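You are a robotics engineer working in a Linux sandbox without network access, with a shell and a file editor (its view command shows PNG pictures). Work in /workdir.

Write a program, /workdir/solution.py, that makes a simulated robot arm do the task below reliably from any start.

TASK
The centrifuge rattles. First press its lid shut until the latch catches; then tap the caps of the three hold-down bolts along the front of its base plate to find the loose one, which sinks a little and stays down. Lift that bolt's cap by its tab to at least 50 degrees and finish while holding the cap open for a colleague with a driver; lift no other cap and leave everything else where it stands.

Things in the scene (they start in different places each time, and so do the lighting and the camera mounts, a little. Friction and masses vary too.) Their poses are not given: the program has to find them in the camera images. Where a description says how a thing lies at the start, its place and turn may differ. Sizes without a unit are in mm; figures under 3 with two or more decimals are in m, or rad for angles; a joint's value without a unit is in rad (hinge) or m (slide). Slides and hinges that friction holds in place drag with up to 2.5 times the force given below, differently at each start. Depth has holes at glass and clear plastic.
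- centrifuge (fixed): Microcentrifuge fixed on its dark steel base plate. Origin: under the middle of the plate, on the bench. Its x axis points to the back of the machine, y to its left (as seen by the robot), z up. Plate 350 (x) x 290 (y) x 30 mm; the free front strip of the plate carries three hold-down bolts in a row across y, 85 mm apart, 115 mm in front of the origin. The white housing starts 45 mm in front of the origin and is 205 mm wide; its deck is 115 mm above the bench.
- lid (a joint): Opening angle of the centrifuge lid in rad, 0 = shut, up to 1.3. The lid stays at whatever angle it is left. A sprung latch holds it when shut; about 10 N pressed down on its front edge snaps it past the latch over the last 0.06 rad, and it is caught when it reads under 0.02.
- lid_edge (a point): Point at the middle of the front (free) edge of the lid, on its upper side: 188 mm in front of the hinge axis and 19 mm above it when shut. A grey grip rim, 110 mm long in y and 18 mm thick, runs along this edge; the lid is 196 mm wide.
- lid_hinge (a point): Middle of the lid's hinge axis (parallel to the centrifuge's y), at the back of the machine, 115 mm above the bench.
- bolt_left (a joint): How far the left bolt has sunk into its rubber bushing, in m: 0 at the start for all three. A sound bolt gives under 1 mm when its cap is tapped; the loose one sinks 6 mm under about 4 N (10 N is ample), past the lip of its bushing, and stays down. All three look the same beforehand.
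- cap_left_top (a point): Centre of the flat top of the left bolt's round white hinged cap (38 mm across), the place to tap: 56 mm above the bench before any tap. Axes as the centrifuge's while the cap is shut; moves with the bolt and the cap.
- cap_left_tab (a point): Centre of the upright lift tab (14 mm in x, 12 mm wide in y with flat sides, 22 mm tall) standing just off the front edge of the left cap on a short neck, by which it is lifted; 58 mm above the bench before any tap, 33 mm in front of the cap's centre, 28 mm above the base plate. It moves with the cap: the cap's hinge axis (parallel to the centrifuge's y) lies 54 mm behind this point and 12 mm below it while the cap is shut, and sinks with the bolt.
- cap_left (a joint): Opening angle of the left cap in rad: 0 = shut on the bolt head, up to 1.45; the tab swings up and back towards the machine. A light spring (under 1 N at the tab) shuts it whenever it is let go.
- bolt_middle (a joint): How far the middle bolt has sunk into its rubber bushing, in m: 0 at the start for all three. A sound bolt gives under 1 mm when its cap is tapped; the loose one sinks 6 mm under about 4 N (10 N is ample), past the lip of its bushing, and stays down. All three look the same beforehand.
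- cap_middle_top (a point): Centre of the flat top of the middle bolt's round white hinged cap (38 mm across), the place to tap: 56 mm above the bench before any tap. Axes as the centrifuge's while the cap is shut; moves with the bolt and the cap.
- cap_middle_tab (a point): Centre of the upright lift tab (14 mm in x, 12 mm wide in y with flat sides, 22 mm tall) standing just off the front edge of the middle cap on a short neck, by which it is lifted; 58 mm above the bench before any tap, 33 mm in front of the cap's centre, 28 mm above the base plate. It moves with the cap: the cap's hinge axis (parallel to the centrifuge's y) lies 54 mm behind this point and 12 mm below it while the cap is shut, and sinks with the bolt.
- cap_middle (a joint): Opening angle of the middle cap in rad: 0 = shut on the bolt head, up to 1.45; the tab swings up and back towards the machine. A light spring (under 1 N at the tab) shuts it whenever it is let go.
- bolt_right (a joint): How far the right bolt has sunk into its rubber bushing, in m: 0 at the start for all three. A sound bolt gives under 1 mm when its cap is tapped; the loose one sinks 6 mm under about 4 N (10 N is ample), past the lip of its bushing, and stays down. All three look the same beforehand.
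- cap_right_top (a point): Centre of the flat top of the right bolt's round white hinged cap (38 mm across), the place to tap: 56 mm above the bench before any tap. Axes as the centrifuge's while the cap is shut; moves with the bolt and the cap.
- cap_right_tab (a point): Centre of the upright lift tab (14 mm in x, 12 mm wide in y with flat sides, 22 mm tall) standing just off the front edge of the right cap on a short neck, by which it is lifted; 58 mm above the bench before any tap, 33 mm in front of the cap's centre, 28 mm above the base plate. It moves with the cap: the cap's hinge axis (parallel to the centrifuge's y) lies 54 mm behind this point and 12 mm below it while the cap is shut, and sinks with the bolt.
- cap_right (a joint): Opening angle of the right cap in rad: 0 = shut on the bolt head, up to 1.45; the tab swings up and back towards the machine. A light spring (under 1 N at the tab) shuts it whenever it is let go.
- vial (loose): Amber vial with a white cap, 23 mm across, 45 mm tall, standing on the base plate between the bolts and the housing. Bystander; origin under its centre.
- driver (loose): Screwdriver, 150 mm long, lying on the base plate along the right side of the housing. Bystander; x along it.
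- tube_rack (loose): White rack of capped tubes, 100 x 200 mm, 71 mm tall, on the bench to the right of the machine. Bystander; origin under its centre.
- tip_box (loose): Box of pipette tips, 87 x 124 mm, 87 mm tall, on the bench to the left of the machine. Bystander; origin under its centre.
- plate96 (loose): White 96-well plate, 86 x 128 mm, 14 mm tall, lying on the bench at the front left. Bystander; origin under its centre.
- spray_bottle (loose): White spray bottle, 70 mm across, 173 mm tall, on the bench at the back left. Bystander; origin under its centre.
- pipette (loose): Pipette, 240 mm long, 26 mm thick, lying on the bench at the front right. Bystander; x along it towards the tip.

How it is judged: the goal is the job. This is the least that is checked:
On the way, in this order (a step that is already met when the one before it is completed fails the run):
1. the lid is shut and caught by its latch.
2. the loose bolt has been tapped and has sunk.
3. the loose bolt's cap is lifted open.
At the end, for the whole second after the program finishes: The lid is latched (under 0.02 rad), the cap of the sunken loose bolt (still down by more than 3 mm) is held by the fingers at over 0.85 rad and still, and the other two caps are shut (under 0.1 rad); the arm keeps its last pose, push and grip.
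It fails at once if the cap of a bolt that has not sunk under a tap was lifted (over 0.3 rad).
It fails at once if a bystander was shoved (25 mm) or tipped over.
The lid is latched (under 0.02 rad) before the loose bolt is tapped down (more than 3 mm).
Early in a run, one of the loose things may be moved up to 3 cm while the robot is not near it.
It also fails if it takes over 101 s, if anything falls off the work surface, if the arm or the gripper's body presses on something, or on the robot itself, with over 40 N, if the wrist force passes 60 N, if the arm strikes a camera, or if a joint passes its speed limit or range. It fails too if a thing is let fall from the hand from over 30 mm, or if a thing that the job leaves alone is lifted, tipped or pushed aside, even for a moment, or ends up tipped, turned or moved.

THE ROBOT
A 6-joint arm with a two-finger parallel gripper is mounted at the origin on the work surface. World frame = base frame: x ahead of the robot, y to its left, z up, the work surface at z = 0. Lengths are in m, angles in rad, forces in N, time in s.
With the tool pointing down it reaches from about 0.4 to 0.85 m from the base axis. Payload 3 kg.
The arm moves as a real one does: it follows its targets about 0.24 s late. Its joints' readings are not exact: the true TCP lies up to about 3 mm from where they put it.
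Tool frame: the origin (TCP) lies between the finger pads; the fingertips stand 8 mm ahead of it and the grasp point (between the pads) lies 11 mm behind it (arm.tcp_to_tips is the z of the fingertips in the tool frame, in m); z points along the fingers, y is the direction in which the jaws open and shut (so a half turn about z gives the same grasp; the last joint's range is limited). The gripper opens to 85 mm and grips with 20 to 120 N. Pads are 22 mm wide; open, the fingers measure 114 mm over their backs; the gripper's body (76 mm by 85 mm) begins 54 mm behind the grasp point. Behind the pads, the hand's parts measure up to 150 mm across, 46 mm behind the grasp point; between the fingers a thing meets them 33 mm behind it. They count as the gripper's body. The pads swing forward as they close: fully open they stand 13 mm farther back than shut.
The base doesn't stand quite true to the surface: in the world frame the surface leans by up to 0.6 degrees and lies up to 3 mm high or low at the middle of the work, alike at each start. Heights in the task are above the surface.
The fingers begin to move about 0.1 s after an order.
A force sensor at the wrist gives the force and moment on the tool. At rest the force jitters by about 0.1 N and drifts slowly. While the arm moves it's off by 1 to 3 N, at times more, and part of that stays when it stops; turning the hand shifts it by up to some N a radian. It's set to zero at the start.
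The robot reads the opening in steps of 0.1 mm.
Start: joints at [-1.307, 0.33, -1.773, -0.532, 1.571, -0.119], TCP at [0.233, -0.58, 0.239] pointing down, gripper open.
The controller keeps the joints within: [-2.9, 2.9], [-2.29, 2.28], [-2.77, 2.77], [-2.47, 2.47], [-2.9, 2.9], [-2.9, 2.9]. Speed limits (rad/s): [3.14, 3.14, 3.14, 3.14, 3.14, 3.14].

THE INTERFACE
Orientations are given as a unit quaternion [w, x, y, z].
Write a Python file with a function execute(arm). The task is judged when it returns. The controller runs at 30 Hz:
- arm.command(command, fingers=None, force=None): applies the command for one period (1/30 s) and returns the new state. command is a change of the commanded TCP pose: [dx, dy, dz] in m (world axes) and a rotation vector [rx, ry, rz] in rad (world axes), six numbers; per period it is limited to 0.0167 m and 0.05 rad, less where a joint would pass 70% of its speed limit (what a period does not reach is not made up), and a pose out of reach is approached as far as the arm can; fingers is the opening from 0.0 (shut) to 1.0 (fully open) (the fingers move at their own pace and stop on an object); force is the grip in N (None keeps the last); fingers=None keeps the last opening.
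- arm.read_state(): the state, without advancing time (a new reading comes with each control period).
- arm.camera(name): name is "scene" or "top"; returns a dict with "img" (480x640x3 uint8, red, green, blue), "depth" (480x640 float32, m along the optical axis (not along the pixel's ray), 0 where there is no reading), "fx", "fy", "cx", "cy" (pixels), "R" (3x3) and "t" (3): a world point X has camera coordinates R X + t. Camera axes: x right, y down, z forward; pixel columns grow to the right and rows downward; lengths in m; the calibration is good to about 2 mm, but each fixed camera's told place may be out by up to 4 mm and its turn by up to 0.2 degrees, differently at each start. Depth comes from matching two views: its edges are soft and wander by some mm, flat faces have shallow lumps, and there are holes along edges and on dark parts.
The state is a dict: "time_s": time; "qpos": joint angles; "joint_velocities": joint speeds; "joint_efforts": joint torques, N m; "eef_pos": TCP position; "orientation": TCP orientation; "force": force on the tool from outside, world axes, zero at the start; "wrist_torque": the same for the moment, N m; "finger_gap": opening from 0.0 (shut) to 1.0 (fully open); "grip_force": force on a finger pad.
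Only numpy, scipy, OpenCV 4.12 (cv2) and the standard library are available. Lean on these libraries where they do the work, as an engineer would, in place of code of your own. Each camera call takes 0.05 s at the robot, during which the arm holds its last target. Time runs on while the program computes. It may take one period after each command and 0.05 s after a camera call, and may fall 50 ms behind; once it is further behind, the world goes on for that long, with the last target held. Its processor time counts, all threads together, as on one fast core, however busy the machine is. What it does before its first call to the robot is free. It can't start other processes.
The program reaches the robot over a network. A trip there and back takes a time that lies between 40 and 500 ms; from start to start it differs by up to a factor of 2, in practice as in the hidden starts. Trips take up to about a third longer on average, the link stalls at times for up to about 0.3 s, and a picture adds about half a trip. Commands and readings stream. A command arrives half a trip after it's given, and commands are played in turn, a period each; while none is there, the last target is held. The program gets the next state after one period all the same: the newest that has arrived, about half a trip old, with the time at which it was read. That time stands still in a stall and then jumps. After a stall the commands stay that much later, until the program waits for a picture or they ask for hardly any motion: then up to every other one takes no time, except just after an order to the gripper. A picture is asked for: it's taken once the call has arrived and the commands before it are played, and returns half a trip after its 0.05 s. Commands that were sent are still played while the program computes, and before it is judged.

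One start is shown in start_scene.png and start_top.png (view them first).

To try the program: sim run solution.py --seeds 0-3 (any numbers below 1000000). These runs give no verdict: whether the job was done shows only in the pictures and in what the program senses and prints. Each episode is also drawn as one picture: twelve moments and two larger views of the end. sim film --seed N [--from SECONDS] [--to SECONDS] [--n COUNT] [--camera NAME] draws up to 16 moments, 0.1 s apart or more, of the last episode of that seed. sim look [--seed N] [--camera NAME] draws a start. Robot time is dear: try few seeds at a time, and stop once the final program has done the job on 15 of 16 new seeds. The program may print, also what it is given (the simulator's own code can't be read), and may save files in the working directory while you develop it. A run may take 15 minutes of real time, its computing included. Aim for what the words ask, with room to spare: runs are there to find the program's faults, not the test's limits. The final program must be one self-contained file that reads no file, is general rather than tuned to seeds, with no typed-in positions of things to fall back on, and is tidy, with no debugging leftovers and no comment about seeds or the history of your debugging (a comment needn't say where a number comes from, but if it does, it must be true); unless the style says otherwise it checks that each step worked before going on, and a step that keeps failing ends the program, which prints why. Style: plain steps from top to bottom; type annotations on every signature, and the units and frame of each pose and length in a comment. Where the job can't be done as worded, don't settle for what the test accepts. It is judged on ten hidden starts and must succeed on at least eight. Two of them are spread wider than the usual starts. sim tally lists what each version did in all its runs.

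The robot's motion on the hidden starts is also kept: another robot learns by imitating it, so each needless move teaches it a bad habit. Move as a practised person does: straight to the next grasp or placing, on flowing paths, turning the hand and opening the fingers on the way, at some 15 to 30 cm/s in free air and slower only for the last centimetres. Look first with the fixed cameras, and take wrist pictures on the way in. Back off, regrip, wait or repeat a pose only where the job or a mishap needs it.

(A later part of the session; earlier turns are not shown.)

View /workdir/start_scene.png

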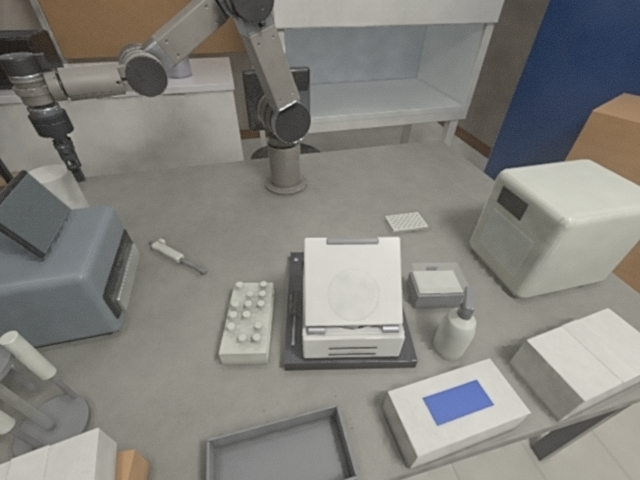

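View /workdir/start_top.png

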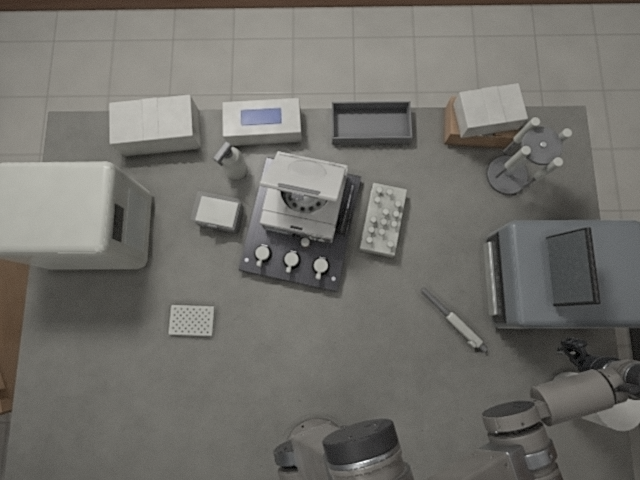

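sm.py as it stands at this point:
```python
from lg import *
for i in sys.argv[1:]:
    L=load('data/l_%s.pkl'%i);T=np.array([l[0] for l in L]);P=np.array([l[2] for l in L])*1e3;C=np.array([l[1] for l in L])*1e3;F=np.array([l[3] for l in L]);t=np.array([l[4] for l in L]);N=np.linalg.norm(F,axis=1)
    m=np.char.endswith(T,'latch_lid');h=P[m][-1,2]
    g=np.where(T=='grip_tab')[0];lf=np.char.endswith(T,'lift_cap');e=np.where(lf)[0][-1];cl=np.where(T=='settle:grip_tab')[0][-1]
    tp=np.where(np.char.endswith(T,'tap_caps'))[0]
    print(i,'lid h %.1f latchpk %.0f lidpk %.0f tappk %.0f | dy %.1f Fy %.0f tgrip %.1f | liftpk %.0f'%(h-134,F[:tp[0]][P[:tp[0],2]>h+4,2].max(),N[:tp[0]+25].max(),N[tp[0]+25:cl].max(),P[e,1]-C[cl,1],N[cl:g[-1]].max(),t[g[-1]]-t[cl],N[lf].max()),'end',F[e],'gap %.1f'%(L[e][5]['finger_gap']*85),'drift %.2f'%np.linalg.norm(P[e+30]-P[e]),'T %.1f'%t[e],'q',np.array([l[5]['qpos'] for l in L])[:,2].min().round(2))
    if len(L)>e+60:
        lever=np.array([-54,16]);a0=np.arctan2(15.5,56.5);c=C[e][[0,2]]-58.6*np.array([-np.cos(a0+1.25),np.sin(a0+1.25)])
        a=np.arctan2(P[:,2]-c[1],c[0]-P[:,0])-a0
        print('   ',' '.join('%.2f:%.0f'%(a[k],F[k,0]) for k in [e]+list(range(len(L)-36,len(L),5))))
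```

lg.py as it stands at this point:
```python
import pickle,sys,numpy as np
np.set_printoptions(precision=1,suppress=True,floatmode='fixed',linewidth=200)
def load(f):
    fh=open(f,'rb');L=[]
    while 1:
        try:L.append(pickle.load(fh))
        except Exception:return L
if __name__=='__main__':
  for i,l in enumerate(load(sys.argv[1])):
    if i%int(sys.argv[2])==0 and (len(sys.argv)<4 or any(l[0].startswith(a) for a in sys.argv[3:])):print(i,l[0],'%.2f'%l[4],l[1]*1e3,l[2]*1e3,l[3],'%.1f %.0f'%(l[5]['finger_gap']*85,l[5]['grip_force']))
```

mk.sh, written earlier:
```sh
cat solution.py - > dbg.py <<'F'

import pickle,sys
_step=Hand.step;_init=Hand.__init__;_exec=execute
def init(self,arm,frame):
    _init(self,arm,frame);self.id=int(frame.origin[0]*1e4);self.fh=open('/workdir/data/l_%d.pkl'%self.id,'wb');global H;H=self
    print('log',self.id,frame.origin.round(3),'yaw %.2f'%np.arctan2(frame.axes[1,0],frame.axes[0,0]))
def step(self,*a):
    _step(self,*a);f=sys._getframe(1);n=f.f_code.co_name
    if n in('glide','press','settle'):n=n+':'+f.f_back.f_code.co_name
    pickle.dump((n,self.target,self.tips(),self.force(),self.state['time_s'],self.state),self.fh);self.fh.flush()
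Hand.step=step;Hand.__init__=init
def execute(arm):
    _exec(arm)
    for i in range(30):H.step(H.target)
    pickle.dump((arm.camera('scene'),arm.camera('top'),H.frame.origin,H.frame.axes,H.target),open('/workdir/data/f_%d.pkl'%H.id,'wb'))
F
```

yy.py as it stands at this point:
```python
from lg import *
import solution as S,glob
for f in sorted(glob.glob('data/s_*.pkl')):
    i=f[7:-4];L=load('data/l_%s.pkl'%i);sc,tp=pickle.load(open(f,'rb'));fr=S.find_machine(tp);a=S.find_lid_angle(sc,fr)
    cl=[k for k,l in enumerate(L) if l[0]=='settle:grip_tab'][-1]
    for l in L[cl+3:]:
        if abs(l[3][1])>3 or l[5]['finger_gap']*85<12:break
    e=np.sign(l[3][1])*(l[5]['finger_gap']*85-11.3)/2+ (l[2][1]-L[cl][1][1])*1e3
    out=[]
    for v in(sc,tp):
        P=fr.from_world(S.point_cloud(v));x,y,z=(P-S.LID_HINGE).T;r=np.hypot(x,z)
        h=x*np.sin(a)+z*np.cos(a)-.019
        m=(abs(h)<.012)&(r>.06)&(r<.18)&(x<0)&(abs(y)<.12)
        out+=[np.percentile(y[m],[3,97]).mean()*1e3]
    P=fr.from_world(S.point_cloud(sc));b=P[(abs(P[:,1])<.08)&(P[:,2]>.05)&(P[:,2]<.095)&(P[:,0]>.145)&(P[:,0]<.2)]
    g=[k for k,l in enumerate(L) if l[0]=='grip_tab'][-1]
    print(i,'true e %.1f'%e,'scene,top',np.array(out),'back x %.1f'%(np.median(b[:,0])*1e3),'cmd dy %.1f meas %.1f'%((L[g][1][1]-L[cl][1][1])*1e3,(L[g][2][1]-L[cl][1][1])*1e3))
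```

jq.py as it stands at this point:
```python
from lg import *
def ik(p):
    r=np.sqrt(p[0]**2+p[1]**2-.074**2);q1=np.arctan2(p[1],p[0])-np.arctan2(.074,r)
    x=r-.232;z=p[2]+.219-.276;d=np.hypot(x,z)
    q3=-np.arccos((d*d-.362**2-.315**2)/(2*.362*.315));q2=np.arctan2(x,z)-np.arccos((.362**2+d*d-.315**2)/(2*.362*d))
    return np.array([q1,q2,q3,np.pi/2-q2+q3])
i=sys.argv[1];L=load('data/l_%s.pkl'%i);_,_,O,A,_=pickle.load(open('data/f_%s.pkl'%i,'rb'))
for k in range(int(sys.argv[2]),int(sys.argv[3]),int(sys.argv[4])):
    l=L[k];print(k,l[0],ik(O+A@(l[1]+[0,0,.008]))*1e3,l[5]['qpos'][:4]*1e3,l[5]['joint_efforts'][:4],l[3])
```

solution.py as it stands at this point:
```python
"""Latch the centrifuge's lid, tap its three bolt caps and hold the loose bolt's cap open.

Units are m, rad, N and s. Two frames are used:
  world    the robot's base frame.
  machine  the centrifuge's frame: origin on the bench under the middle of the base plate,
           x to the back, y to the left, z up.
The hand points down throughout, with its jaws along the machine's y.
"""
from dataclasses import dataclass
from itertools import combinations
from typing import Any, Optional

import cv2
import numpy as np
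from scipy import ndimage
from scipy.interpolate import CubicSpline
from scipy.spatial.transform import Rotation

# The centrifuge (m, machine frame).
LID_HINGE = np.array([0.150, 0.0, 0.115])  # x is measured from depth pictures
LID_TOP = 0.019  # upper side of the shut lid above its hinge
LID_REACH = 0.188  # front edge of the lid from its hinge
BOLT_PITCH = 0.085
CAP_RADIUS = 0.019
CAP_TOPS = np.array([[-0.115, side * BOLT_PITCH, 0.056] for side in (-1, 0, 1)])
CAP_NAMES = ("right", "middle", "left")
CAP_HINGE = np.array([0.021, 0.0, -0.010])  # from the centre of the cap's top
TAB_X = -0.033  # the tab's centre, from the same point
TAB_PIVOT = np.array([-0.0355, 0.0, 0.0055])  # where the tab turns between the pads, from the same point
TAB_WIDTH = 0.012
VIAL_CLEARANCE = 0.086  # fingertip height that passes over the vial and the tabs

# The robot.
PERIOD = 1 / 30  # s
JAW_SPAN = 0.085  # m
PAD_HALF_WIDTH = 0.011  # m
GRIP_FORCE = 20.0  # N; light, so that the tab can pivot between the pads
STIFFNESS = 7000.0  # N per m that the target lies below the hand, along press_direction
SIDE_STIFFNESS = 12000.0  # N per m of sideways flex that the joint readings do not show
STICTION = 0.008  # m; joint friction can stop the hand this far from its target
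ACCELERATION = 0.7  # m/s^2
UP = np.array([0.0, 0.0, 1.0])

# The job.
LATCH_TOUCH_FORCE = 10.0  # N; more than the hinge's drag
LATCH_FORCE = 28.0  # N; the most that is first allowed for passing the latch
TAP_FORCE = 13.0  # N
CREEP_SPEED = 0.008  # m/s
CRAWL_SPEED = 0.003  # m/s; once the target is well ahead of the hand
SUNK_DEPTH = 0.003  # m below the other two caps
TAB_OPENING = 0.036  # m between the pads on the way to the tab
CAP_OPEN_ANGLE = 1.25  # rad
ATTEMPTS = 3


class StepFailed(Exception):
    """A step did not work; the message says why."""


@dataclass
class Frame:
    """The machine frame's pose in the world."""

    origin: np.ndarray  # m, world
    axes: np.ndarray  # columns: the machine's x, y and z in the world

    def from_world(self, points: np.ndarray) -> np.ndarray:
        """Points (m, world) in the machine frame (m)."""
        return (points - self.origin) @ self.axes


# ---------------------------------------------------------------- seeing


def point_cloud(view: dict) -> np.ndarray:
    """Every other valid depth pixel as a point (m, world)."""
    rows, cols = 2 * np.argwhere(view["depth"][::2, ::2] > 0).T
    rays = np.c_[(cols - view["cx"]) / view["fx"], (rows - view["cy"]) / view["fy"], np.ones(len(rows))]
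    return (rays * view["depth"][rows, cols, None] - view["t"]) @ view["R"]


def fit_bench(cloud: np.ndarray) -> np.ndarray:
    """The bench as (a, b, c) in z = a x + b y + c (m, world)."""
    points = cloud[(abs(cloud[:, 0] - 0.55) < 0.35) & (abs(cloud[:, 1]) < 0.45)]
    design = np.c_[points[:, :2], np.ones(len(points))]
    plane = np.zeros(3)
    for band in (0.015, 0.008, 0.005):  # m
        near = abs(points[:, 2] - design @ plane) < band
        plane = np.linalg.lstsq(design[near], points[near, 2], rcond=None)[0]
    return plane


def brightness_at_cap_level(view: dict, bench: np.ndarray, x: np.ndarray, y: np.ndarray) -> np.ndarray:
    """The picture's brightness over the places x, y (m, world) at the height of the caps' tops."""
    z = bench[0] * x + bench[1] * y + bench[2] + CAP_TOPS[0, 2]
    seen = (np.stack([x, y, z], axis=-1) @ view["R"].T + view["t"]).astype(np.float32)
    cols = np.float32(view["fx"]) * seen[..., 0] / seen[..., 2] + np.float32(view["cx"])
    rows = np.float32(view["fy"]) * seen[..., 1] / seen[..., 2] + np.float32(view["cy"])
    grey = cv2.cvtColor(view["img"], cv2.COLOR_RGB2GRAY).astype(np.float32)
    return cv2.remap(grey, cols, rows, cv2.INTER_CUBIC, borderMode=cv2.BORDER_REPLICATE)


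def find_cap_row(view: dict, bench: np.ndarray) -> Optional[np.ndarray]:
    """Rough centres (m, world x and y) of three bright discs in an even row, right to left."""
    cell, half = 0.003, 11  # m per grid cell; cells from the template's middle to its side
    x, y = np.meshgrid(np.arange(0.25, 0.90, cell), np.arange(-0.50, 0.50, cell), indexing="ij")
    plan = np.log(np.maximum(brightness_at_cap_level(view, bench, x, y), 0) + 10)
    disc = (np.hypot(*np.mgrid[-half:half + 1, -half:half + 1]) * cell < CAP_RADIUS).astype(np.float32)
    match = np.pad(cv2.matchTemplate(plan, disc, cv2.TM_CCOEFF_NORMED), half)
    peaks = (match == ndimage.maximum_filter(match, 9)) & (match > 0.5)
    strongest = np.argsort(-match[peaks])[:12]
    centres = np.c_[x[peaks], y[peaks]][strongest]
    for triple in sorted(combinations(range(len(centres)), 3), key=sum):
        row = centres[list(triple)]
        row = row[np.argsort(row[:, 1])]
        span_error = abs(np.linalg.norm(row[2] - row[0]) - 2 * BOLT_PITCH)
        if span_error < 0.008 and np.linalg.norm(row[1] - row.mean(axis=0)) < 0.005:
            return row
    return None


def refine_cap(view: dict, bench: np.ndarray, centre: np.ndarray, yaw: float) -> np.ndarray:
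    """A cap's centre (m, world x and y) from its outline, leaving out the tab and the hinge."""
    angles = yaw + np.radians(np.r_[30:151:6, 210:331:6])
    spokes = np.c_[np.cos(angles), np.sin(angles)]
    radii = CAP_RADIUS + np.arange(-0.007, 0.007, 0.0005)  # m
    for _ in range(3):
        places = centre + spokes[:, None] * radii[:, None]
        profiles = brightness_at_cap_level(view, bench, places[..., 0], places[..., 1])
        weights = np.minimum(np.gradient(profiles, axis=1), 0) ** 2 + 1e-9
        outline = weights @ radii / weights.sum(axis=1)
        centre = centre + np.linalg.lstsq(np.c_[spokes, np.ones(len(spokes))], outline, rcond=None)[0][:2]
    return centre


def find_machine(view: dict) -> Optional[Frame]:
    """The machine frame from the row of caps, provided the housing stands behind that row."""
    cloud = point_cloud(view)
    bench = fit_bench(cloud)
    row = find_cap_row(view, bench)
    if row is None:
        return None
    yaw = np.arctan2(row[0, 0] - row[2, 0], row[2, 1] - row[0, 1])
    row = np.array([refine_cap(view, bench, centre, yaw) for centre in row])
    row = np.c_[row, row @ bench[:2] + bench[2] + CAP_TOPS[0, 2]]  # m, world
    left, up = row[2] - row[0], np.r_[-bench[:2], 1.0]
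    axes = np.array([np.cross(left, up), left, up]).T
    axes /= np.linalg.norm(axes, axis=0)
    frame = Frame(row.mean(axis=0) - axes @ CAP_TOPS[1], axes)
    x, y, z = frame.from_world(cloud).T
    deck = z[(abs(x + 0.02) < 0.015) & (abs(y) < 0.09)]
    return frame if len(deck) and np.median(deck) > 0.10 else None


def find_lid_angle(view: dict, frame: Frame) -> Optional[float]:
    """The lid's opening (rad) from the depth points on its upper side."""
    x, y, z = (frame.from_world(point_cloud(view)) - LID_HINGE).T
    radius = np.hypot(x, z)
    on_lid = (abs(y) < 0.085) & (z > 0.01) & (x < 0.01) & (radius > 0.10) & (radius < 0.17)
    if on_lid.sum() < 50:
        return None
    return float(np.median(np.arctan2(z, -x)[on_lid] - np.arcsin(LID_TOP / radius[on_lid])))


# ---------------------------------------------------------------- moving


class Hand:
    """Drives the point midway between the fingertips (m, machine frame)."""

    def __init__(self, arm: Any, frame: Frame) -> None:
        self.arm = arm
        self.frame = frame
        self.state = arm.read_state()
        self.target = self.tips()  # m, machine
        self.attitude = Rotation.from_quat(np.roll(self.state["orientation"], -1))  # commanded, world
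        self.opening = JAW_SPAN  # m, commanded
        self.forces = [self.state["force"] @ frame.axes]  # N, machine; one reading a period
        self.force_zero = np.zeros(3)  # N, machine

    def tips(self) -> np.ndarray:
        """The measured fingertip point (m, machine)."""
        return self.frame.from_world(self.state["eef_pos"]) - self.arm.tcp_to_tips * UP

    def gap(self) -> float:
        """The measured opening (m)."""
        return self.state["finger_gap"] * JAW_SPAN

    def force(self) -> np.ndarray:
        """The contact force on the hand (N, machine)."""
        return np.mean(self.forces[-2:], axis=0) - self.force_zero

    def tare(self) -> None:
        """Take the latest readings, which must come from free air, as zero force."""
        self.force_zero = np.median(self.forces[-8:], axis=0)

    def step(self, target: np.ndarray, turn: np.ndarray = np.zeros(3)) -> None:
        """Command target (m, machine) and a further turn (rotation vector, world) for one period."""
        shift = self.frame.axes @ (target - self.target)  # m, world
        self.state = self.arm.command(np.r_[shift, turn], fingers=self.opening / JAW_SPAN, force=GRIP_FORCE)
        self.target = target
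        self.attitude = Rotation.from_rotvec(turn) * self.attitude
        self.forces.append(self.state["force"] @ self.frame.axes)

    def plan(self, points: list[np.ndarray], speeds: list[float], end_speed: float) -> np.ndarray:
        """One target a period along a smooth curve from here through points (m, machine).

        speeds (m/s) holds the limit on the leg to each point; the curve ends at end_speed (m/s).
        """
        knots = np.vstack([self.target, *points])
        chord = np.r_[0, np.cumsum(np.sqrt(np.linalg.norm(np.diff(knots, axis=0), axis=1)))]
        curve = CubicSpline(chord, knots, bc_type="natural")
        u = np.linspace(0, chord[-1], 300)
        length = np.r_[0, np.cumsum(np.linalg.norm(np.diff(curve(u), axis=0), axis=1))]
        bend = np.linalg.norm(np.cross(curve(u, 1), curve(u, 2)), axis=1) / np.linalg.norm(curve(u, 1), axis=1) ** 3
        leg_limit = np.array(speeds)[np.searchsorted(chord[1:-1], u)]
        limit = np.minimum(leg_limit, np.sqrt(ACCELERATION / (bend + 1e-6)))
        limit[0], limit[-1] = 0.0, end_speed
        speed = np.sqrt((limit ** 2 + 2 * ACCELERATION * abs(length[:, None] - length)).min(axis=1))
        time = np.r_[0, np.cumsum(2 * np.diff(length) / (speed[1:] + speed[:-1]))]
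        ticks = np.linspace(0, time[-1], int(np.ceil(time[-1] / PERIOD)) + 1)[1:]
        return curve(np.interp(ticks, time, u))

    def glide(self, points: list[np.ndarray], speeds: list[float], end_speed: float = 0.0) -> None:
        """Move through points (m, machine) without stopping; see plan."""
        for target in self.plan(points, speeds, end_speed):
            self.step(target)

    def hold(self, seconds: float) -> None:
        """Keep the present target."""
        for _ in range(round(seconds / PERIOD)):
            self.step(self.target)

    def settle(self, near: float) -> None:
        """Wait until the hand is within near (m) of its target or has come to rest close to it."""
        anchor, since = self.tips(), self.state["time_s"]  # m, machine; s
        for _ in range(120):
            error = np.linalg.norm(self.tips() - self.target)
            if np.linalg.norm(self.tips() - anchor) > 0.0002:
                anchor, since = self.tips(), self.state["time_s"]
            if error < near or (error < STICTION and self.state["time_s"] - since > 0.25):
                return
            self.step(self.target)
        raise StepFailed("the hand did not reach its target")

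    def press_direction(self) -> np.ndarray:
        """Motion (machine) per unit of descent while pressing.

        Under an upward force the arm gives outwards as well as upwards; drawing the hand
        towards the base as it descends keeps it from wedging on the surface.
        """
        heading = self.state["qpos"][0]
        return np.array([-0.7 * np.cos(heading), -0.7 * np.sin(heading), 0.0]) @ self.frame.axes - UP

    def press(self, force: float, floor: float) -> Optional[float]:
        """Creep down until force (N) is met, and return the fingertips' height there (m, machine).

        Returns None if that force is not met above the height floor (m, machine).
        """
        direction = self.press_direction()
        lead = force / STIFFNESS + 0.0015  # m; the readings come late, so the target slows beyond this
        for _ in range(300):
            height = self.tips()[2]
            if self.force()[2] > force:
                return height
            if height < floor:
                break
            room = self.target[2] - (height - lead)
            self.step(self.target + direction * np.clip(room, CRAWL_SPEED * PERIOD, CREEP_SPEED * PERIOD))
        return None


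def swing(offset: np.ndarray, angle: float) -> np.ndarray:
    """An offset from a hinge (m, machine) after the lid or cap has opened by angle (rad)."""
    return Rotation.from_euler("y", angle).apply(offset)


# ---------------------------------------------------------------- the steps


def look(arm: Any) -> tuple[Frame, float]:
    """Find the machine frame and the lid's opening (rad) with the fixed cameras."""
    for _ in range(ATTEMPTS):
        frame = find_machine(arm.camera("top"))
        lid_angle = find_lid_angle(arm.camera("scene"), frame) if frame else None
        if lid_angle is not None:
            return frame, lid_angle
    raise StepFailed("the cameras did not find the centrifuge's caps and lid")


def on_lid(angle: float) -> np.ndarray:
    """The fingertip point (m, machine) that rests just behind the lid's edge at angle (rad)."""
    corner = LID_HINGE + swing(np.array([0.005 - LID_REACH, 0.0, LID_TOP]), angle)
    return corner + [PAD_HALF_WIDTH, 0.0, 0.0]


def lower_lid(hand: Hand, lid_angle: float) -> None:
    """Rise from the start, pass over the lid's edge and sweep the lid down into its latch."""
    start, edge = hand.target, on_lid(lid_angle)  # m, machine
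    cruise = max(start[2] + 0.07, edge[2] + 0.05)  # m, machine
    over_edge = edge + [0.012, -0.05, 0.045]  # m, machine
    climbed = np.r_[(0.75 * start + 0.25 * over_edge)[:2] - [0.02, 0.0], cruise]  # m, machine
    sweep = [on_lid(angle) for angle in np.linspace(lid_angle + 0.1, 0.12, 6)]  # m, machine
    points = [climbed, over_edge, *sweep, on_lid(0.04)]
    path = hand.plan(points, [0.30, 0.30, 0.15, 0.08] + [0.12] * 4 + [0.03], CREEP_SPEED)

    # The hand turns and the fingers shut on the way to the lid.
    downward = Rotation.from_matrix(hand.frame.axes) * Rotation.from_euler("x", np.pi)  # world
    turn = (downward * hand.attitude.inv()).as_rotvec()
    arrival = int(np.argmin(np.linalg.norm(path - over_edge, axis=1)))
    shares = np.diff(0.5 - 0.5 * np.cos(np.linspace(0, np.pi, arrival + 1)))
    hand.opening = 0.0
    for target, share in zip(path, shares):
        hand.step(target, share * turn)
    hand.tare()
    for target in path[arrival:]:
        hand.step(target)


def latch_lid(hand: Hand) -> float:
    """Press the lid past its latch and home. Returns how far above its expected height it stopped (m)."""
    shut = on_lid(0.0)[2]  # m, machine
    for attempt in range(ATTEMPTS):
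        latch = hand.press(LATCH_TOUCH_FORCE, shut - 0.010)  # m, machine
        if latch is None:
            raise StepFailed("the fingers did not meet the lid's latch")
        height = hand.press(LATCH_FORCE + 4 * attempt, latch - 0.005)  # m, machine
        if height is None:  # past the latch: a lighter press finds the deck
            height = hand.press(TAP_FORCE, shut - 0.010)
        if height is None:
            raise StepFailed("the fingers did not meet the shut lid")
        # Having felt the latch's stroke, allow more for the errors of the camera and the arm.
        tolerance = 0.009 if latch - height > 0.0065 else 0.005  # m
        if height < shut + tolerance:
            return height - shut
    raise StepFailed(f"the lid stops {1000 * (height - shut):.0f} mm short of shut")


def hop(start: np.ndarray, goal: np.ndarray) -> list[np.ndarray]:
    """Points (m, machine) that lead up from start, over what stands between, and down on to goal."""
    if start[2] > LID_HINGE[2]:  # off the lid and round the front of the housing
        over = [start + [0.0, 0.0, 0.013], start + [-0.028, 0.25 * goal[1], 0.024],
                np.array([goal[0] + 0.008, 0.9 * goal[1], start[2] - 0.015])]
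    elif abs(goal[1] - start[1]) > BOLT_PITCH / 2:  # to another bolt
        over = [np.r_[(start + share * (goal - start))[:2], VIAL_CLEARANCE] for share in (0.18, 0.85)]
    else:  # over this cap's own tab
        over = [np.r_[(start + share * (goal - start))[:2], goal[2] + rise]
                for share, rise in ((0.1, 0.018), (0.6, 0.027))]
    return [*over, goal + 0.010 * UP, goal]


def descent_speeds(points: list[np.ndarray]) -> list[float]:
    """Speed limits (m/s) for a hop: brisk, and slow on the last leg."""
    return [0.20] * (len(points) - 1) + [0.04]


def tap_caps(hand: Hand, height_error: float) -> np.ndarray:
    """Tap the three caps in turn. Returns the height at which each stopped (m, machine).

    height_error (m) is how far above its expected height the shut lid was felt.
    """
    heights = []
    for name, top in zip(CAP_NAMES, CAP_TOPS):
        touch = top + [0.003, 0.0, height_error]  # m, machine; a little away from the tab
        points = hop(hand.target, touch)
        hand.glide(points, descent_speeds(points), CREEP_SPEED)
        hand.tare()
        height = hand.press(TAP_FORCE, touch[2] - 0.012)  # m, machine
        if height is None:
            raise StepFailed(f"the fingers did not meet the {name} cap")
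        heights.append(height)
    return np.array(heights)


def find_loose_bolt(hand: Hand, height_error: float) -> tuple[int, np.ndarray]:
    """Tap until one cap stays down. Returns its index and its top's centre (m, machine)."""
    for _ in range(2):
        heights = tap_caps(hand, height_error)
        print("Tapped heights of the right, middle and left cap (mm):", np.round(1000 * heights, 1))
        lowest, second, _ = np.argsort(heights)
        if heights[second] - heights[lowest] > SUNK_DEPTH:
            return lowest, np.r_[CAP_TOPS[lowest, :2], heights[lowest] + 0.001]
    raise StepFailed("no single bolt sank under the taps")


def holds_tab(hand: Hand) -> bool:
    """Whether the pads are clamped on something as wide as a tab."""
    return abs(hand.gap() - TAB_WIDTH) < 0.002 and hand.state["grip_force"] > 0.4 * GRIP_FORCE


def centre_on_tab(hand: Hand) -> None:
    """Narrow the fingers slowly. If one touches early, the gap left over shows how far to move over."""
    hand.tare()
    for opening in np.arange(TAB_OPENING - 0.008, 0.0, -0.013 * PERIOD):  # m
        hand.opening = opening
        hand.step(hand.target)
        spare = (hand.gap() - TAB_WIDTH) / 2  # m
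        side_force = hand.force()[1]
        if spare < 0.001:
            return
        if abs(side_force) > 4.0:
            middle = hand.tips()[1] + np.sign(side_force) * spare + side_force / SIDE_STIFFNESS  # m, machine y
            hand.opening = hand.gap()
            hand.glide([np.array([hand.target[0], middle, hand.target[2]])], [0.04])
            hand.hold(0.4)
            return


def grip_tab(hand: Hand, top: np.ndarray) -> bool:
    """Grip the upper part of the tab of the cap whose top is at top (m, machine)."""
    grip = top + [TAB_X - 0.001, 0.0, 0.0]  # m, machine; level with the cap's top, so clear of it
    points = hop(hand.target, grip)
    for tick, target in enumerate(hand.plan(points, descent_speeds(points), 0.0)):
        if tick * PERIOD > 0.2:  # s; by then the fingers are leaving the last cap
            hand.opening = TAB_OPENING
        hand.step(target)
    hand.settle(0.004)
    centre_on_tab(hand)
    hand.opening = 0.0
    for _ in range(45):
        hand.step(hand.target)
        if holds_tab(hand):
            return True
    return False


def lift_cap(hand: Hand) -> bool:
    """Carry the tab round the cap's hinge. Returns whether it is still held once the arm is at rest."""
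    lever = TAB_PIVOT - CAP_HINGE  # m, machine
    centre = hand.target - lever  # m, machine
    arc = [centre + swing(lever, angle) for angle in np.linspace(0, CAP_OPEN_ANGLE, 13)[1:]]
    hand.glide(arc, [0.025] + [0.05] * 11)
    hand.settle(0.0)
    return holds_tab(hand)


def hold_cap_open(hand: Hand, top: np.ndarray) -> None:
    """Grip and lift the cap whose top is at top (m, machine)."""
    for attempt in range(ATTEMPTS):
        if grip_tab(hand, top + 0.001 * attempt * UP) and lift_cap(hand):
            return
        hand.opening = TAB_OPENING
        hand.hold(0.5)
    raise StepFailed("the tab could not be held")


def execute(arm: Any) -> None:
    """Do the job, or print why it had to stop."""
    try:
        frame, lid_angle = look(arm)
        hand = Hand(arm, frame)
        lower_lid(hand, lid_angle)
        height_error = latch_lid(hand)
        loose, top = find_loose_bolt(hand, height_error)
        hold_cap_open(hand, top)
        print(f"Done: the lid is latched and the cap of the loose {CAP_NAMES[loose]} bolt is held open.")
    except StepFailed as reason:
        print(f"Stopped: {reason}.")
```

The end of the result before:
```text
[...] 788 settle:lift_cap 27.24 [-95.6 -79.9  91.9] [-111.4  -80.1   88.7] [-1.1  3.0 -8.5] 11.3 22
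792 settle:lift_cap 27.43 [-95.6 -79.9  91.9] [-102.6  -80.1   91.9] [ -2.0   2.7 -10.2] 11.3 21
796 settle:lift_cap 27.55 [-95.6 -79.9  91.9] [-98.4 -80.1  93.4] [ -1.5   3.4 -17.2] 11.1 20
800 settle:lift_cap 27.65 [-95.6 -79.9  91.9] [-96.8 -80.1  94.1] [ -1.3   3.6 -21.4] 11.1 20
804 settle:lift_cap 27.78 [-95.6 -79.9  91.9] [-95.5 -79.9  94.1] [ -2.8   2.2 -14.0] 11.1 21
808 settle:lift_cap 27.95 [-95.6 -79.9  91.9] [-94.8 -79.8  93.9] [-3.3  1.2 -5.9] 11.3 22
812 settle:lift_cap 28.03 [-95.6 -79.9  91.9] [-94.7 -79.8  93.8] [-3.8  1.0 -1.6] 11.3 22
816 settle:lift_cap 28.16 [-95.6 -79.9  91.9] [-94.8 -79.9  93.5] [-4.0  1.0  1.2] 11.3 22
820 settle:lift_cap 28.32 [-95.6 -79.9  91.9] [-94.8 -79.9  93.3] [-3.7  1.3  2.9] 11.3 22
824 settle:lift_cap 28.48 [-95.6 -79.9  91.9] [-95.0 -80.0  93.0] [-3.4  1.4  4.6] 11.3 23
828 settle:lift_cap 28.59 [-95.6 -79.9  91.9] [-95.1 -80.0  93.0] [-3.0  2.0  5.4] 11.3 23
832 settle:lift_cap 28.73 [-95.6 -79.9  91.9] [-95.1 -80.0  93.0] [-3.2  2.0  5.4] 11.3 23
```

```bash
cd /workdir; python3 - <<'E'
s=open('solution.py').read()
a='''            hand.glide([np.array([hand.target[0], middle, hand.target[2]])], [0.04])
            hand.hold(0.4)
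'''
assert a in s
s=s.replace(a,'''            centred = np.array([hand.target[0], middle, hand.target[2]])  # m, machine
            # A target a little beyond it breaks the joints' static friction.
            hand.glide([centred + [0.0, 0.0025 * np.sign(side_force), 0.0]], [0.04])
            hand.hold(0.3)
            hand.glide([centred], [0.04])
''').replace("CRAWL_SPEED = 0.003","CRAWL_SPEED = 0.002")
open('solution.py','w').write(s)
E
sh mk.sh 0; (sim run dbg.py --seeds 106; sim run dbg.py --seeds 7) | tee o.txt | grep -v drawn;python3 sm.py $(awk '/ log /{print $2}' o.txt)
```

```text
seed 106: ran (28.7 s)
  peaks (forces smoothed over 0.04 s; joint_speed as a share of its limit): {'wrist_N': 26.52, 'joint_speed': 0.17}
  printed:
    lid 0.68
    log 6274 [ 0.627 -0.11  -0.002] yaw 0.09
    Tapped heights of the right, middle and left cap (mm): [51. 57. 57.]
    Done: the lid is latched and the cap of the loose right bolt is held open.
1 run
seed 7: ran (33.51 s)
  peaks (forces smoothed over 0.04 s; joint_speed as a share of its limit): {'wrist_N': 30.7, 'joint_speed': 0.22}
  printed:
    lid 0.88
    log 6026 [0.603 0.109 0.004] yaw -0.41
    Tapped heights of the right, middle and left cap (mm): [47.9 54.  53.9]
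    Done: the lid is latched and the cap of the loose right bolt is held open.
1 run
6274 lid h 1.5 latchpk 23 lidpk 27 tappk 26 | dy 3.4 Fy 27 tgrip 2.1 | liftpk 19 end [-3.7  5.4 -8.5] gap 11.1 drift 0.01 T 25.6 q -2.34
6026 lid h -1.7 latchpk 18 lidpk 23 tappk 30 | dy 5.2 Fy 20 tgrip 2.3 | liftpk 28 end [ -3.8   3.2 -13.0] gap 11.1 drift 0.17 T 29.9 q -2.55
```

```bash
cd /workdir; sim run solution.py --seeds 200-215 > f.txt; grep -v -e drawn -e printed f.txt | sed 's/peaks (.*limit)//'; python3 - <<'E'
import re,cv2,numpy as np
fs=re.findall(r'picture: (\S+)',open('f.txt').read());print(len(fs))
T=[]
for f in fs:
    im=cv2.imread(f);c=cv2.resize(im[675+160:675+310,600+220:600+430],None,fx=2.3,fy=2.3,interpolation=cv2.INTER_CUBIC);cv2.putText(c,f[-7:-4],(5,22),0,.7,(0,255,255),2);T.append(c)
if len(T)==16:cv2.imwrite('a.png',np.vstack([np.hstack(T[i:i+4]) for i in range(0,16,4)]))
E
```

```text
seed 200: ran (28.75 s, 0.12 s of it while the program computed)
  : {'wrist_N': 23.15, 'joint_speed': 0.18}
    Tapped heights of the right, middle and left cap (mm): [54.9 55.  49.1]
    Done: the lid is latched and the cap of the loose left bolt is held open.
seed 201: ran (27.72 s, 0.09 s of it while the program computed)
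  : {'wrist_N': 29.89, 'joint_speed': 0.24}
    Tapped heights of the right, middle and left cap (mm): [54.7 54.7 48.6]
    Done: the lid is latched and the cap of the loose left bolt is held open.
seed 202: ran (27.33 s)
  : {'wrist_N': 35.67, 'joint_speed': 0.21}
    Tapped heights of the right, middle and left cap (mm): [48.9 54.9 54.8]
    Done: the lid is latched and the cap of the loose right bolt is held open.
seed 203: ran (32.85 s, 0.05 s of it while the program computed)
  : {'wrist_N': 27.66, 'joint_speed': 0.22}
    Tapped heights of the right, middle and left cap (mm): [43.2 49.  48.5]
    Done: the lid is latched and the cap of the loose right bolt is held open.
seed 204: ran (31.07 s)
  : {'wrist_N': 41.18, 'joint_speed': 0.26}
    Tapped heights of the right, middle and left cap (mm): [42.  48.2 48.2]
    Done: the lid is latched and the cap of the loose right bolt is held open.
seed 205: ran (29.76 s)
  : {'wrist_N': 27.47, 'joint_speed': 0.2}
    Tapped heights of the right, middle and left cap (mm): [45.9 51.8 51.7]
    Done: the lid is latched and the cap of the loose right bolt is held open.
seed 206: ran (27.93 s)
  : {'wrist_N': 29.78, 'joint_speed': 0.18}
    Tapped heights of the right, middle and left cap (mm): [55.1 49.1 55. ]
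    Done: the lid is latched and the cap of the loose middle bolt is held open.
seed 207: ran (29.89 s)
  : {'wrist_N': 27.71, 'joint_speed': 0.19}
    Tapped heights of the right, middle and left cap (mm): [50.8 50.9 44.9]
    Done: the lid is latched and the cap of the loose left bolt is held open.
seed 208: ran (27.63 s)
  : {'wrist_N': 29.11, 'joint_speed': 0.19}
    Tapped heights of the right, middle and left cap (mm): [55.7 61.8 62. ]
    Done: the lid is latched and the cap of the loose right bolt is held open.
seed 209: ran (29.38 s)
  : {'wrist_N': 36.71, 'joint_speed': 0.25}
    Tapped heights of the right, middle and left cap (mm): [45.9 52.3 52.4]
    Done: the lid is latched and the cap of the loose right bolt is held open.
seed 210: ran (25.15 s, 0.11 s of it while the program computed)
  : {'wrist_N': 25.77, 'joint_speed': 0.17}
    Tapped heights of the right, middle and left cap (mm): [51.9 58.2 58.4]
    Done: the lid is latched and the cap of the loose right bolt is held open.
seed 211: ran (30.42 s)
  : {'wrist_N': 30.99, 'joint_speed': 0.21}
    Tapped heights of the right, middle and left cap (mm): [59.3 53.3 59.3]
    Done: the lid is latched and the cap of the loose middle bolt is held open.
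seed 212: ran (24.17 s)
  : {'wrist_N': 28.65, 'joint_speed': 0.21}
    Tapped heights of the right, middle and left cap (mm): [63.5 57.6 63.7]
    Done: the lid is latched and the cap of the loose middle bolt is held open.
seed 213: ran (29.82 s)
  : {'wrist_N': 27.18, 'joint_speed': 0.22}
    Tapped heights of the right, middle and left cap (mm): [44.7 50.4 50.3]
    Done: the lid is latched and the cap of the loose right bolt is held open.
seed 214: ran (30.45 s, 0.1 s of it while the program computed)
  : {'wrist_N': 31.81, 'joint_speed': 0.19}
    Tapped heights of the right, middle and left cap (mm): [48.  54.  53.8]
    Done: the lid is latched and the cap of the loose right bolt is held open.
seed 215: ran (8.66 s)
  : {'wrist_N': 47.39, 'joint_speed': 0.17}
    Stopped: the lid stops 7 mm short of shut.
16 run
16
```

```bash
cd /workdir; cp a.png ends1.png; sim run dbg.py --seeds 215 | tee o.txt | grep -v drawn; I=$(awk '/ log /{print $2}' o.txt); python3 lg.py data/l_$I.pkl 3 | sed -n '40,85p'; python3 - <<'E'
import glob,pickle,numpy as np,solution as S
from lg import load
for f in sorted(glob.glob('data/s_*.pkl')):
    i=f[7:-4];L=load('data/l_%s.pkl'%i);sc,tp=pickle.load(open(f,'rb'));fr=S.find_machine(tp)
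    h=[l for l in L if l[0].endswith('latch_lid')][-1][2][2]-.134
    at=lambda b:(b@np.r_[.55,0,1])*1e3
    bt=S.fit_bench(S.point_cloud(tp));bs=S.fit_bench(S.point_cloud(sc))
    print(i,'err %.1f top %.1f scene %.1f  err vs z=0: %.1f'%(h*1e3,at(bt),at(bs),h*1e3+at(bt)),bt[:2]*1e3)
E
```

View /workdir/ends1.png

```text
seed 215: ran (10.42 s)
  peaks (forces smoothed over 0.04 s; joint_speed as a share of its limit): {'wrist_N': 47.39, 'joint_speed': 0.17}
  printed:
    lid 0.54
    log 6136 [ 0.614 -0.083 -0.008] yaw -0.16
    Stopped: the lid stops 7 mm short of shut.
1 run
117 lower_lid 4.78 [-19.7  -0.0 149.6] [ -3.2   0.3 196.1] [ 3.1 -2.3  1.1] 0.0 1
120 lower_lid 4.88 [-20.2  -0.0 146.7] [ -7.5   0.6 186.3] [ 2.6 -2.4  1.4] 0.0 1
123 lower_lid 5.00 [-20.7  -0.0 143.8] [-12.4   1.0 173.1] [ 2.3 -1.9  1.2] -0.0 1
126 lower_lid 5.10 [-21.1  -0.0 141.3] [-15.2   1.2 164.8] [ 2.6 -1.4  1.0] -0.0 1
129 press:latch_lid 5.18 [-21.2   0.0 141.1] [-16.9   1.3 159.7] [ 2.5 -1.5  1.1] -0.0 1
132 press:latch_lid 5.31 [-21.4   0.0 140.9] [-18.5   1.4 154.0] [ 1.9 -1.2  0.7] -0.0 1
135 press:latch_lid 5.38 [-21.5   0.0 140.7] [-18.9   1.4 151.7] [ 3.2 -1.1  6.1] -0.0 4
138 press:latch_lid 5.51 [-21.7   0.1 140.5] [-19.4   1.4 148.2] [-2.4 -1.1 10.8] -0.0 5
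141 press:latch_lid 5.61 [-21.8   0.1 140.3] [-19.9   1.4 145.5] [ 4.5 -1.6  4.0] -0.0 2
144 press:latch_lid 5.71 [-22.3   0.1 139.5] [-20.9   1.5 143.2] [ 1.5 -0.8  1.0] -0.0 0
147 press:latch_lid 5.81 [-22.7   0.2 139.0] [-21.3   1.6 142.0] [ 1.1 -1.0  1.6] -0.0 2
150 press:latch_lid 5.88 [-23.0   0.2 138.6] [-21.3   1.6 141.9] [-2.1 -0.5  6.2] -0.0 4
153 press:latch_lid 6.00 [-23.1   0.2 138.4] [-21.2   1.6 141.9] [-4.3 -0.6  9.8] -0.0 5
156 press:latch_lid 6.10 [-23.3   0.2 138.2] [-21.2   1.6 141.8] [-4.9 -0.5 12.3] 0.0 7
159 press:latch_lid 6.17 [-23.7   0.3 137.6] [-21.2   1.6 141.8] [-5.0 -0.6 14.5] 0.0 8
162 press:latch_lid 6.29 [-24.3   0.3 136.8] [-21.3   1.6 141.7] [-4.9 -0.6 18.3] 0.0 10
165 press:latch_lid 6.40 [-24.8   0.4 136.0] [-21.3   1.6 141.7] [-4.7 -0.7 21.0] 0.0 11
168 press:latch_lid 6.51 [-25.1   0.4 135.6] [-21.3   1.6 141.7] [-4.7 -0.6 23.0] 0.0 12
171 press:latch_lid 6.61 [-25.2   0.4 135.4] [-21.3   1.6 141.7] [-4.4 -0.6 24.8] 0.0 13
174 press:latch_lid 6.67 [-25.4   0.4 135.2] [-21.3   1.6 141.6] [-4.3 -0.6 26.6] 0.0 14
177 press:latch_lid 6.80 [-25.5   0.4 135.0] [-21.3   1.6 141.5] [-4.0 -0.4 31.5] 0.0 16
180 press:latch_lid 6.83 [-25.7   0.4 134.8] [-21.3   1.6 141.5] [-3.8 -0.3 33.2] 0.0 17
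183 press:latch_lid 6.99 [-25.8   0.5 134.6] [-21.4   1.6 141.4] [-3.5 -0.5 37.5] 0.0 20
186 execute 7.10 [-25.8   0.5 134.6] [-21.4   1.6 141.4] [-3.3 -0.2 40.7] 0.0 21
189 execute 7.15 [-25.8   0.5 134.6] [-21.4   1.6 141.4] [-3.2 -0.2 41.5] 0.0 21
192 execute 7.29 [-25.8   0.5 134.6] [-21.4   1.6 141.4] [-3.0 -0.2 43.1] 0.0 22
195 execute 7.37 [-25.8   0.5 134.6] [-21.4   1.6 141.3] [-2.9 -0.2 44.4] 0.0 23
198 execute 7.50 [-25.8   0.5 134.6] [-21.4   1.6 141.3] [-2.9 -0.2 45.9] 0.0 23
201 execute 7.59 [-25.8   0.5 134.6] [-21.4   1.6 141.3] [-2.8 -0.2 46.4] 0.0 23
204 execute 7.67 [-25.8   0.5 134.6] [-21.4   1.6 141.3] [-2.7 -0.1 46.7] 0.0 24
207 execute 7.80 [-25.8   0.5 134.6] [-21.4   1.6 141.3] [-2.7 -0.0 46.9] 0.0 24
210 execute 7.89 [-25.8   0.5 134.6] [-21.4   1.6 141.3] [-2.8  0.0 46.8] 0.0 24
213 execute 7.98 [-25.8   0.5 134.6] [-21.4   1.6 141.3] [-2.8 -0.1 46.8] 0.0 24
5710 err 2.0 top -1.3 scene -0.7  err vs z=0: 0.8 [0.5 6.0]
5841 err 1.2 top -0.6 scene 1.3  err vs z=0: 0.6 [0.9 5.9]
5950 err 2.2 top -1.5 scene -1.7  err vs z=0: 0.7 [0.6 9.2]
6024 err -0.5 top 1.1 scene -0.9  err vs z=0: 0.6 [2.3 8.1]
6026 err -1.7 top 2.5 scene 1.9  err vs z=0: 0.7 [3.2 8.1]
6136 err 7.4 top -7.1 scene -0.3  err vs z=0: 0.3 [0.4 9.0]
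6183 err 2.0 top -1.5 scene 5.2  err vs z=0: 0.5 [0.3 8.7]
6229 err 0.4 top 0.2 scene -2.6  err vs z=0: 0.5 [4.4 8.6]
6274 err 1.5 top -0.8 scene 0.1  err vs z=0: 0.7 [1.5 8.6]
6419 err -0.8 top 1.7 scene -1.5  err vs z=0: 0.9 [ 0.8 11.3]
6484 err 3.2 top -2.5 scene -1.0  err vs z=0: 0.7 [1.2 9.5]
```

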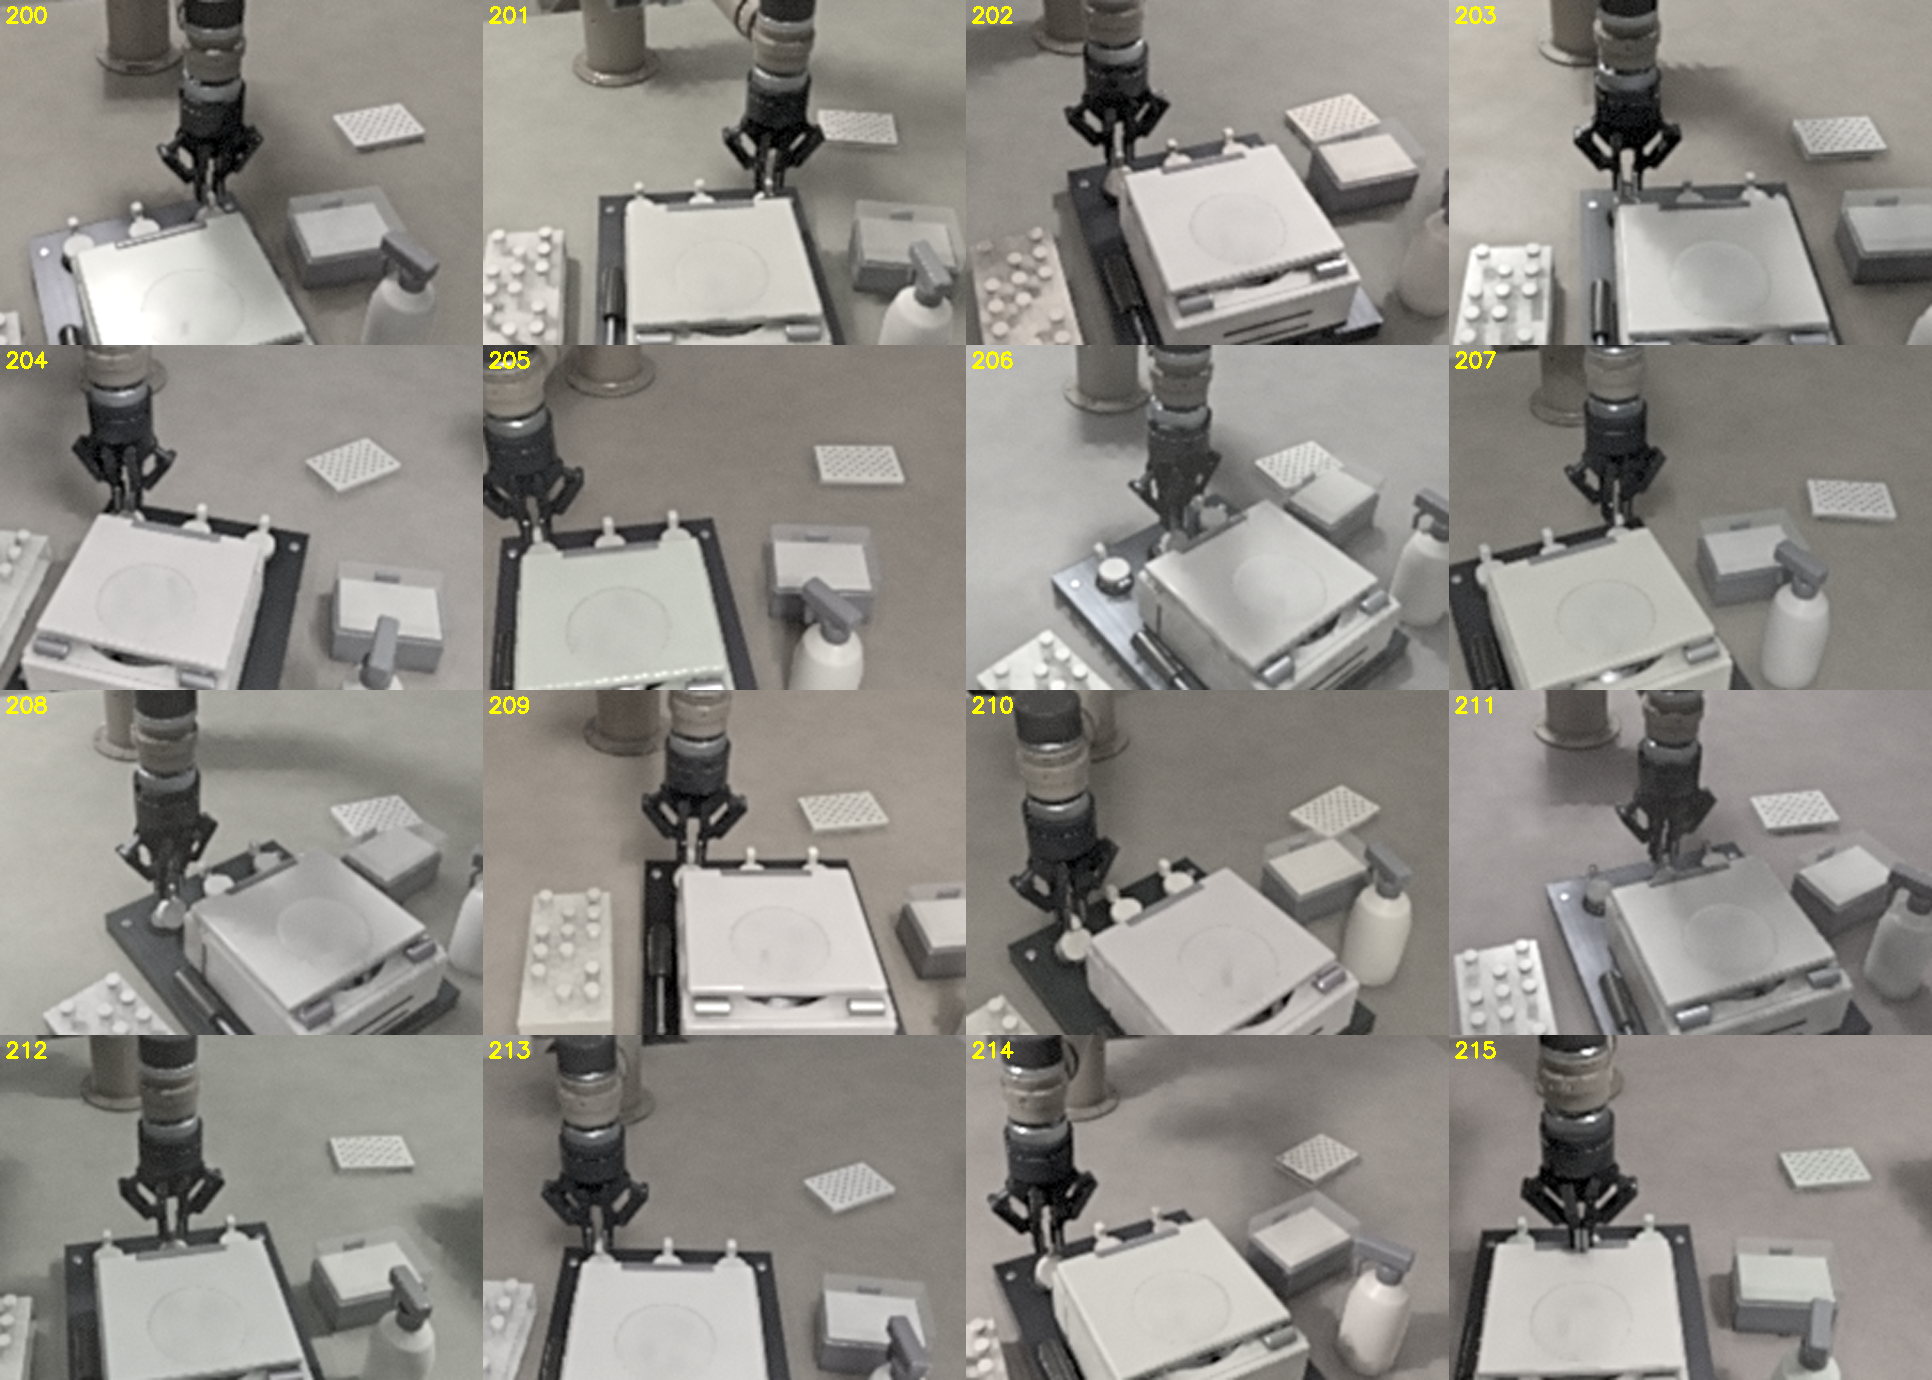

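```bash
cd /workdir; python3 - <<'E'
s=open('solution.py').read()
def R(a,b):
    global s
    assert a in s,a
    s=s.replace(a,b)
R('''(m, world)."""
    points = cloud[(abs(cloud[:, 0] - 0.55) < 0.35) & (abs(cloud[:, 1]) < 0.45)]''','''(m, world).

    Only its lean comes from the camera: in the middle of the work it lies closer to z = 0
    than the depth readings can tell.
    """
    middle = np.array([0.55, 0.0])  # m, world x and y
    points = cloud[(abs(cloud[:, :2] - middle) < [0.35, 0.45]).all(axis=1)]''')
R("(0.015, 0.008, 0.005)","(0.020, 0.010, 0.006, 0.005)")
R("rcond=None)[0]\n    return plane","rcond=None)[0]\n    return np.r_[plane[:2], -plane[:2] @ middle]")
R("np.median(deck) > 0.10","np.median(deck) > 0.09")
R('''    raise StepFailed(f"the lid stops''','''    hand.glide([hand.target + 0.015 * UP], [0.05])
    raise StepFailed(f"the lid stops''')
open('solution.py','w').write(s)
E
sh mk.sh 1; (for s in 215 204 208 210; do sim run dbg.py --seeds $s; done) | tee o.txt | grep -v drawn;python3 sm.py $(awk '/ log /{print $2}' o.txt)
```

```text
seed 215: ran (33.91 s)
  peaks (forces smoothed over 0.04 s; joint_speed as a share of its limit): {'wrist_N': 33.53, 'joint_speed': 0.22}
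  printed:
    lid 0.50
    log 6126 [ 0.613 -0.083 -0.001] yaw -0.16
    Tapped heights of the right, middle and left cap (mm): [56.2 50.2 56.1]
    Done: the lid is latched and the cap of the loose middle bolt is held open.
1 run
seed 204: ran (32.97 s)
  peaks (forces smoothed over 0.04 s; joint_speed as a share of its limit): {'wrist_N': 35.13, 'joint_speed': 0.26}
  printed:
    lid 0.54
    log 6030 [ 0.603 -0.044 -0.   ] yaw -0.52
    Tapped heights of the right, middle and left cap (mm): [50.3 56.4 56.6]
    Done: the lid is latched and the cap of the loose right bolt is held open.
1 run
seed 208: ran (34.92 s)
  peaks (forces smoothed over 0.04 s; joint_speed as a share of its limit): {'wrist_N': 30.83, 'joint_speed': 0.19}
  printed:
    lid 0.63
    log 6073 [0.607 0.071 0.   ] yaw 0.37
    Tapped heights of the right, middle and left cap (mm): [50.  56.1 56.2]
    Done: the lid is latched and the cap of the loose right bolt is held open.
1 run
seed 210: ran (31.26 s)
  peaks (forces smoothed over 0.04 s; joint_speed as a share of its limit): {'wrist_N': 25.53, 'joint_speed': 0.17}
  printed:
    lid 0.68
    log 6331 [ 0.633 -0.002  0.   ] yaw 0.37
    Tapped heights of the right, middle and left cap (mm): [49.7 55.9 56.2]
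    Done: the lid is latched and the cap of the loose right bolt is held open.
1 run
6126 lid h 0.8 latchpk 17 lidpk 22 tappk 25 | dy -1.9 Fy 7 tgrip 1.8 | liftpk 31 end [-2.5 16.3 -7.4] gap 11.3 drift 0.02 T 26.1 q -2.46
    1.18:-2 1.47:-3 1.49:-3 1.49:-3 1.53:-3 1.54:-3 1.56:-4 1.58:-7 1.60:-9
6030 lid h 0.6 latchpk 17 lidpk 25 tappk 35 | dy 4.9 Fy 17 tgrip 2.2 | liftpk 18 end [ -3.3  -7.3 -16.3] gap 11.1 drift 0.01 T 26.4 q -2.57
    1.19:-3 1.39:-5 1.41:-6 1.43:-6 1.45:-6 1.47:-6 1.49:-6 1.51:-8 1.53:-11
6073 lid h 0.9 latchpk 20 lidpk 24 tappk 28 | dy 0.6 Fy 31 tgrip 2.5 | liftpk 31 end [ -3.0  11.3 -10.8] gap 11.3 drift 0.02 T 27.4 q -2.42
    1.22:-3 1.44:-4 1.46:-4 1.49:-4 1.51:-4 1.52:-4 1.54:-6 1.56:-8 1.58:-10
6331 lid h 0.7 latchpk 15 lidpk 20 tappk 23 | dy 6.8 Fy 26 tgrip 1.7 | liftpk 18 end [-4.4  5.3 -5.3] gap 11.1 drift 0.01 T 24.8 q -2.37
    1.26:-4 1.42:-5 1.44:-5 1.46:-5 1.48:-6 1.50:-6 1.51:-9 1.53:-11 1.55:-12
```

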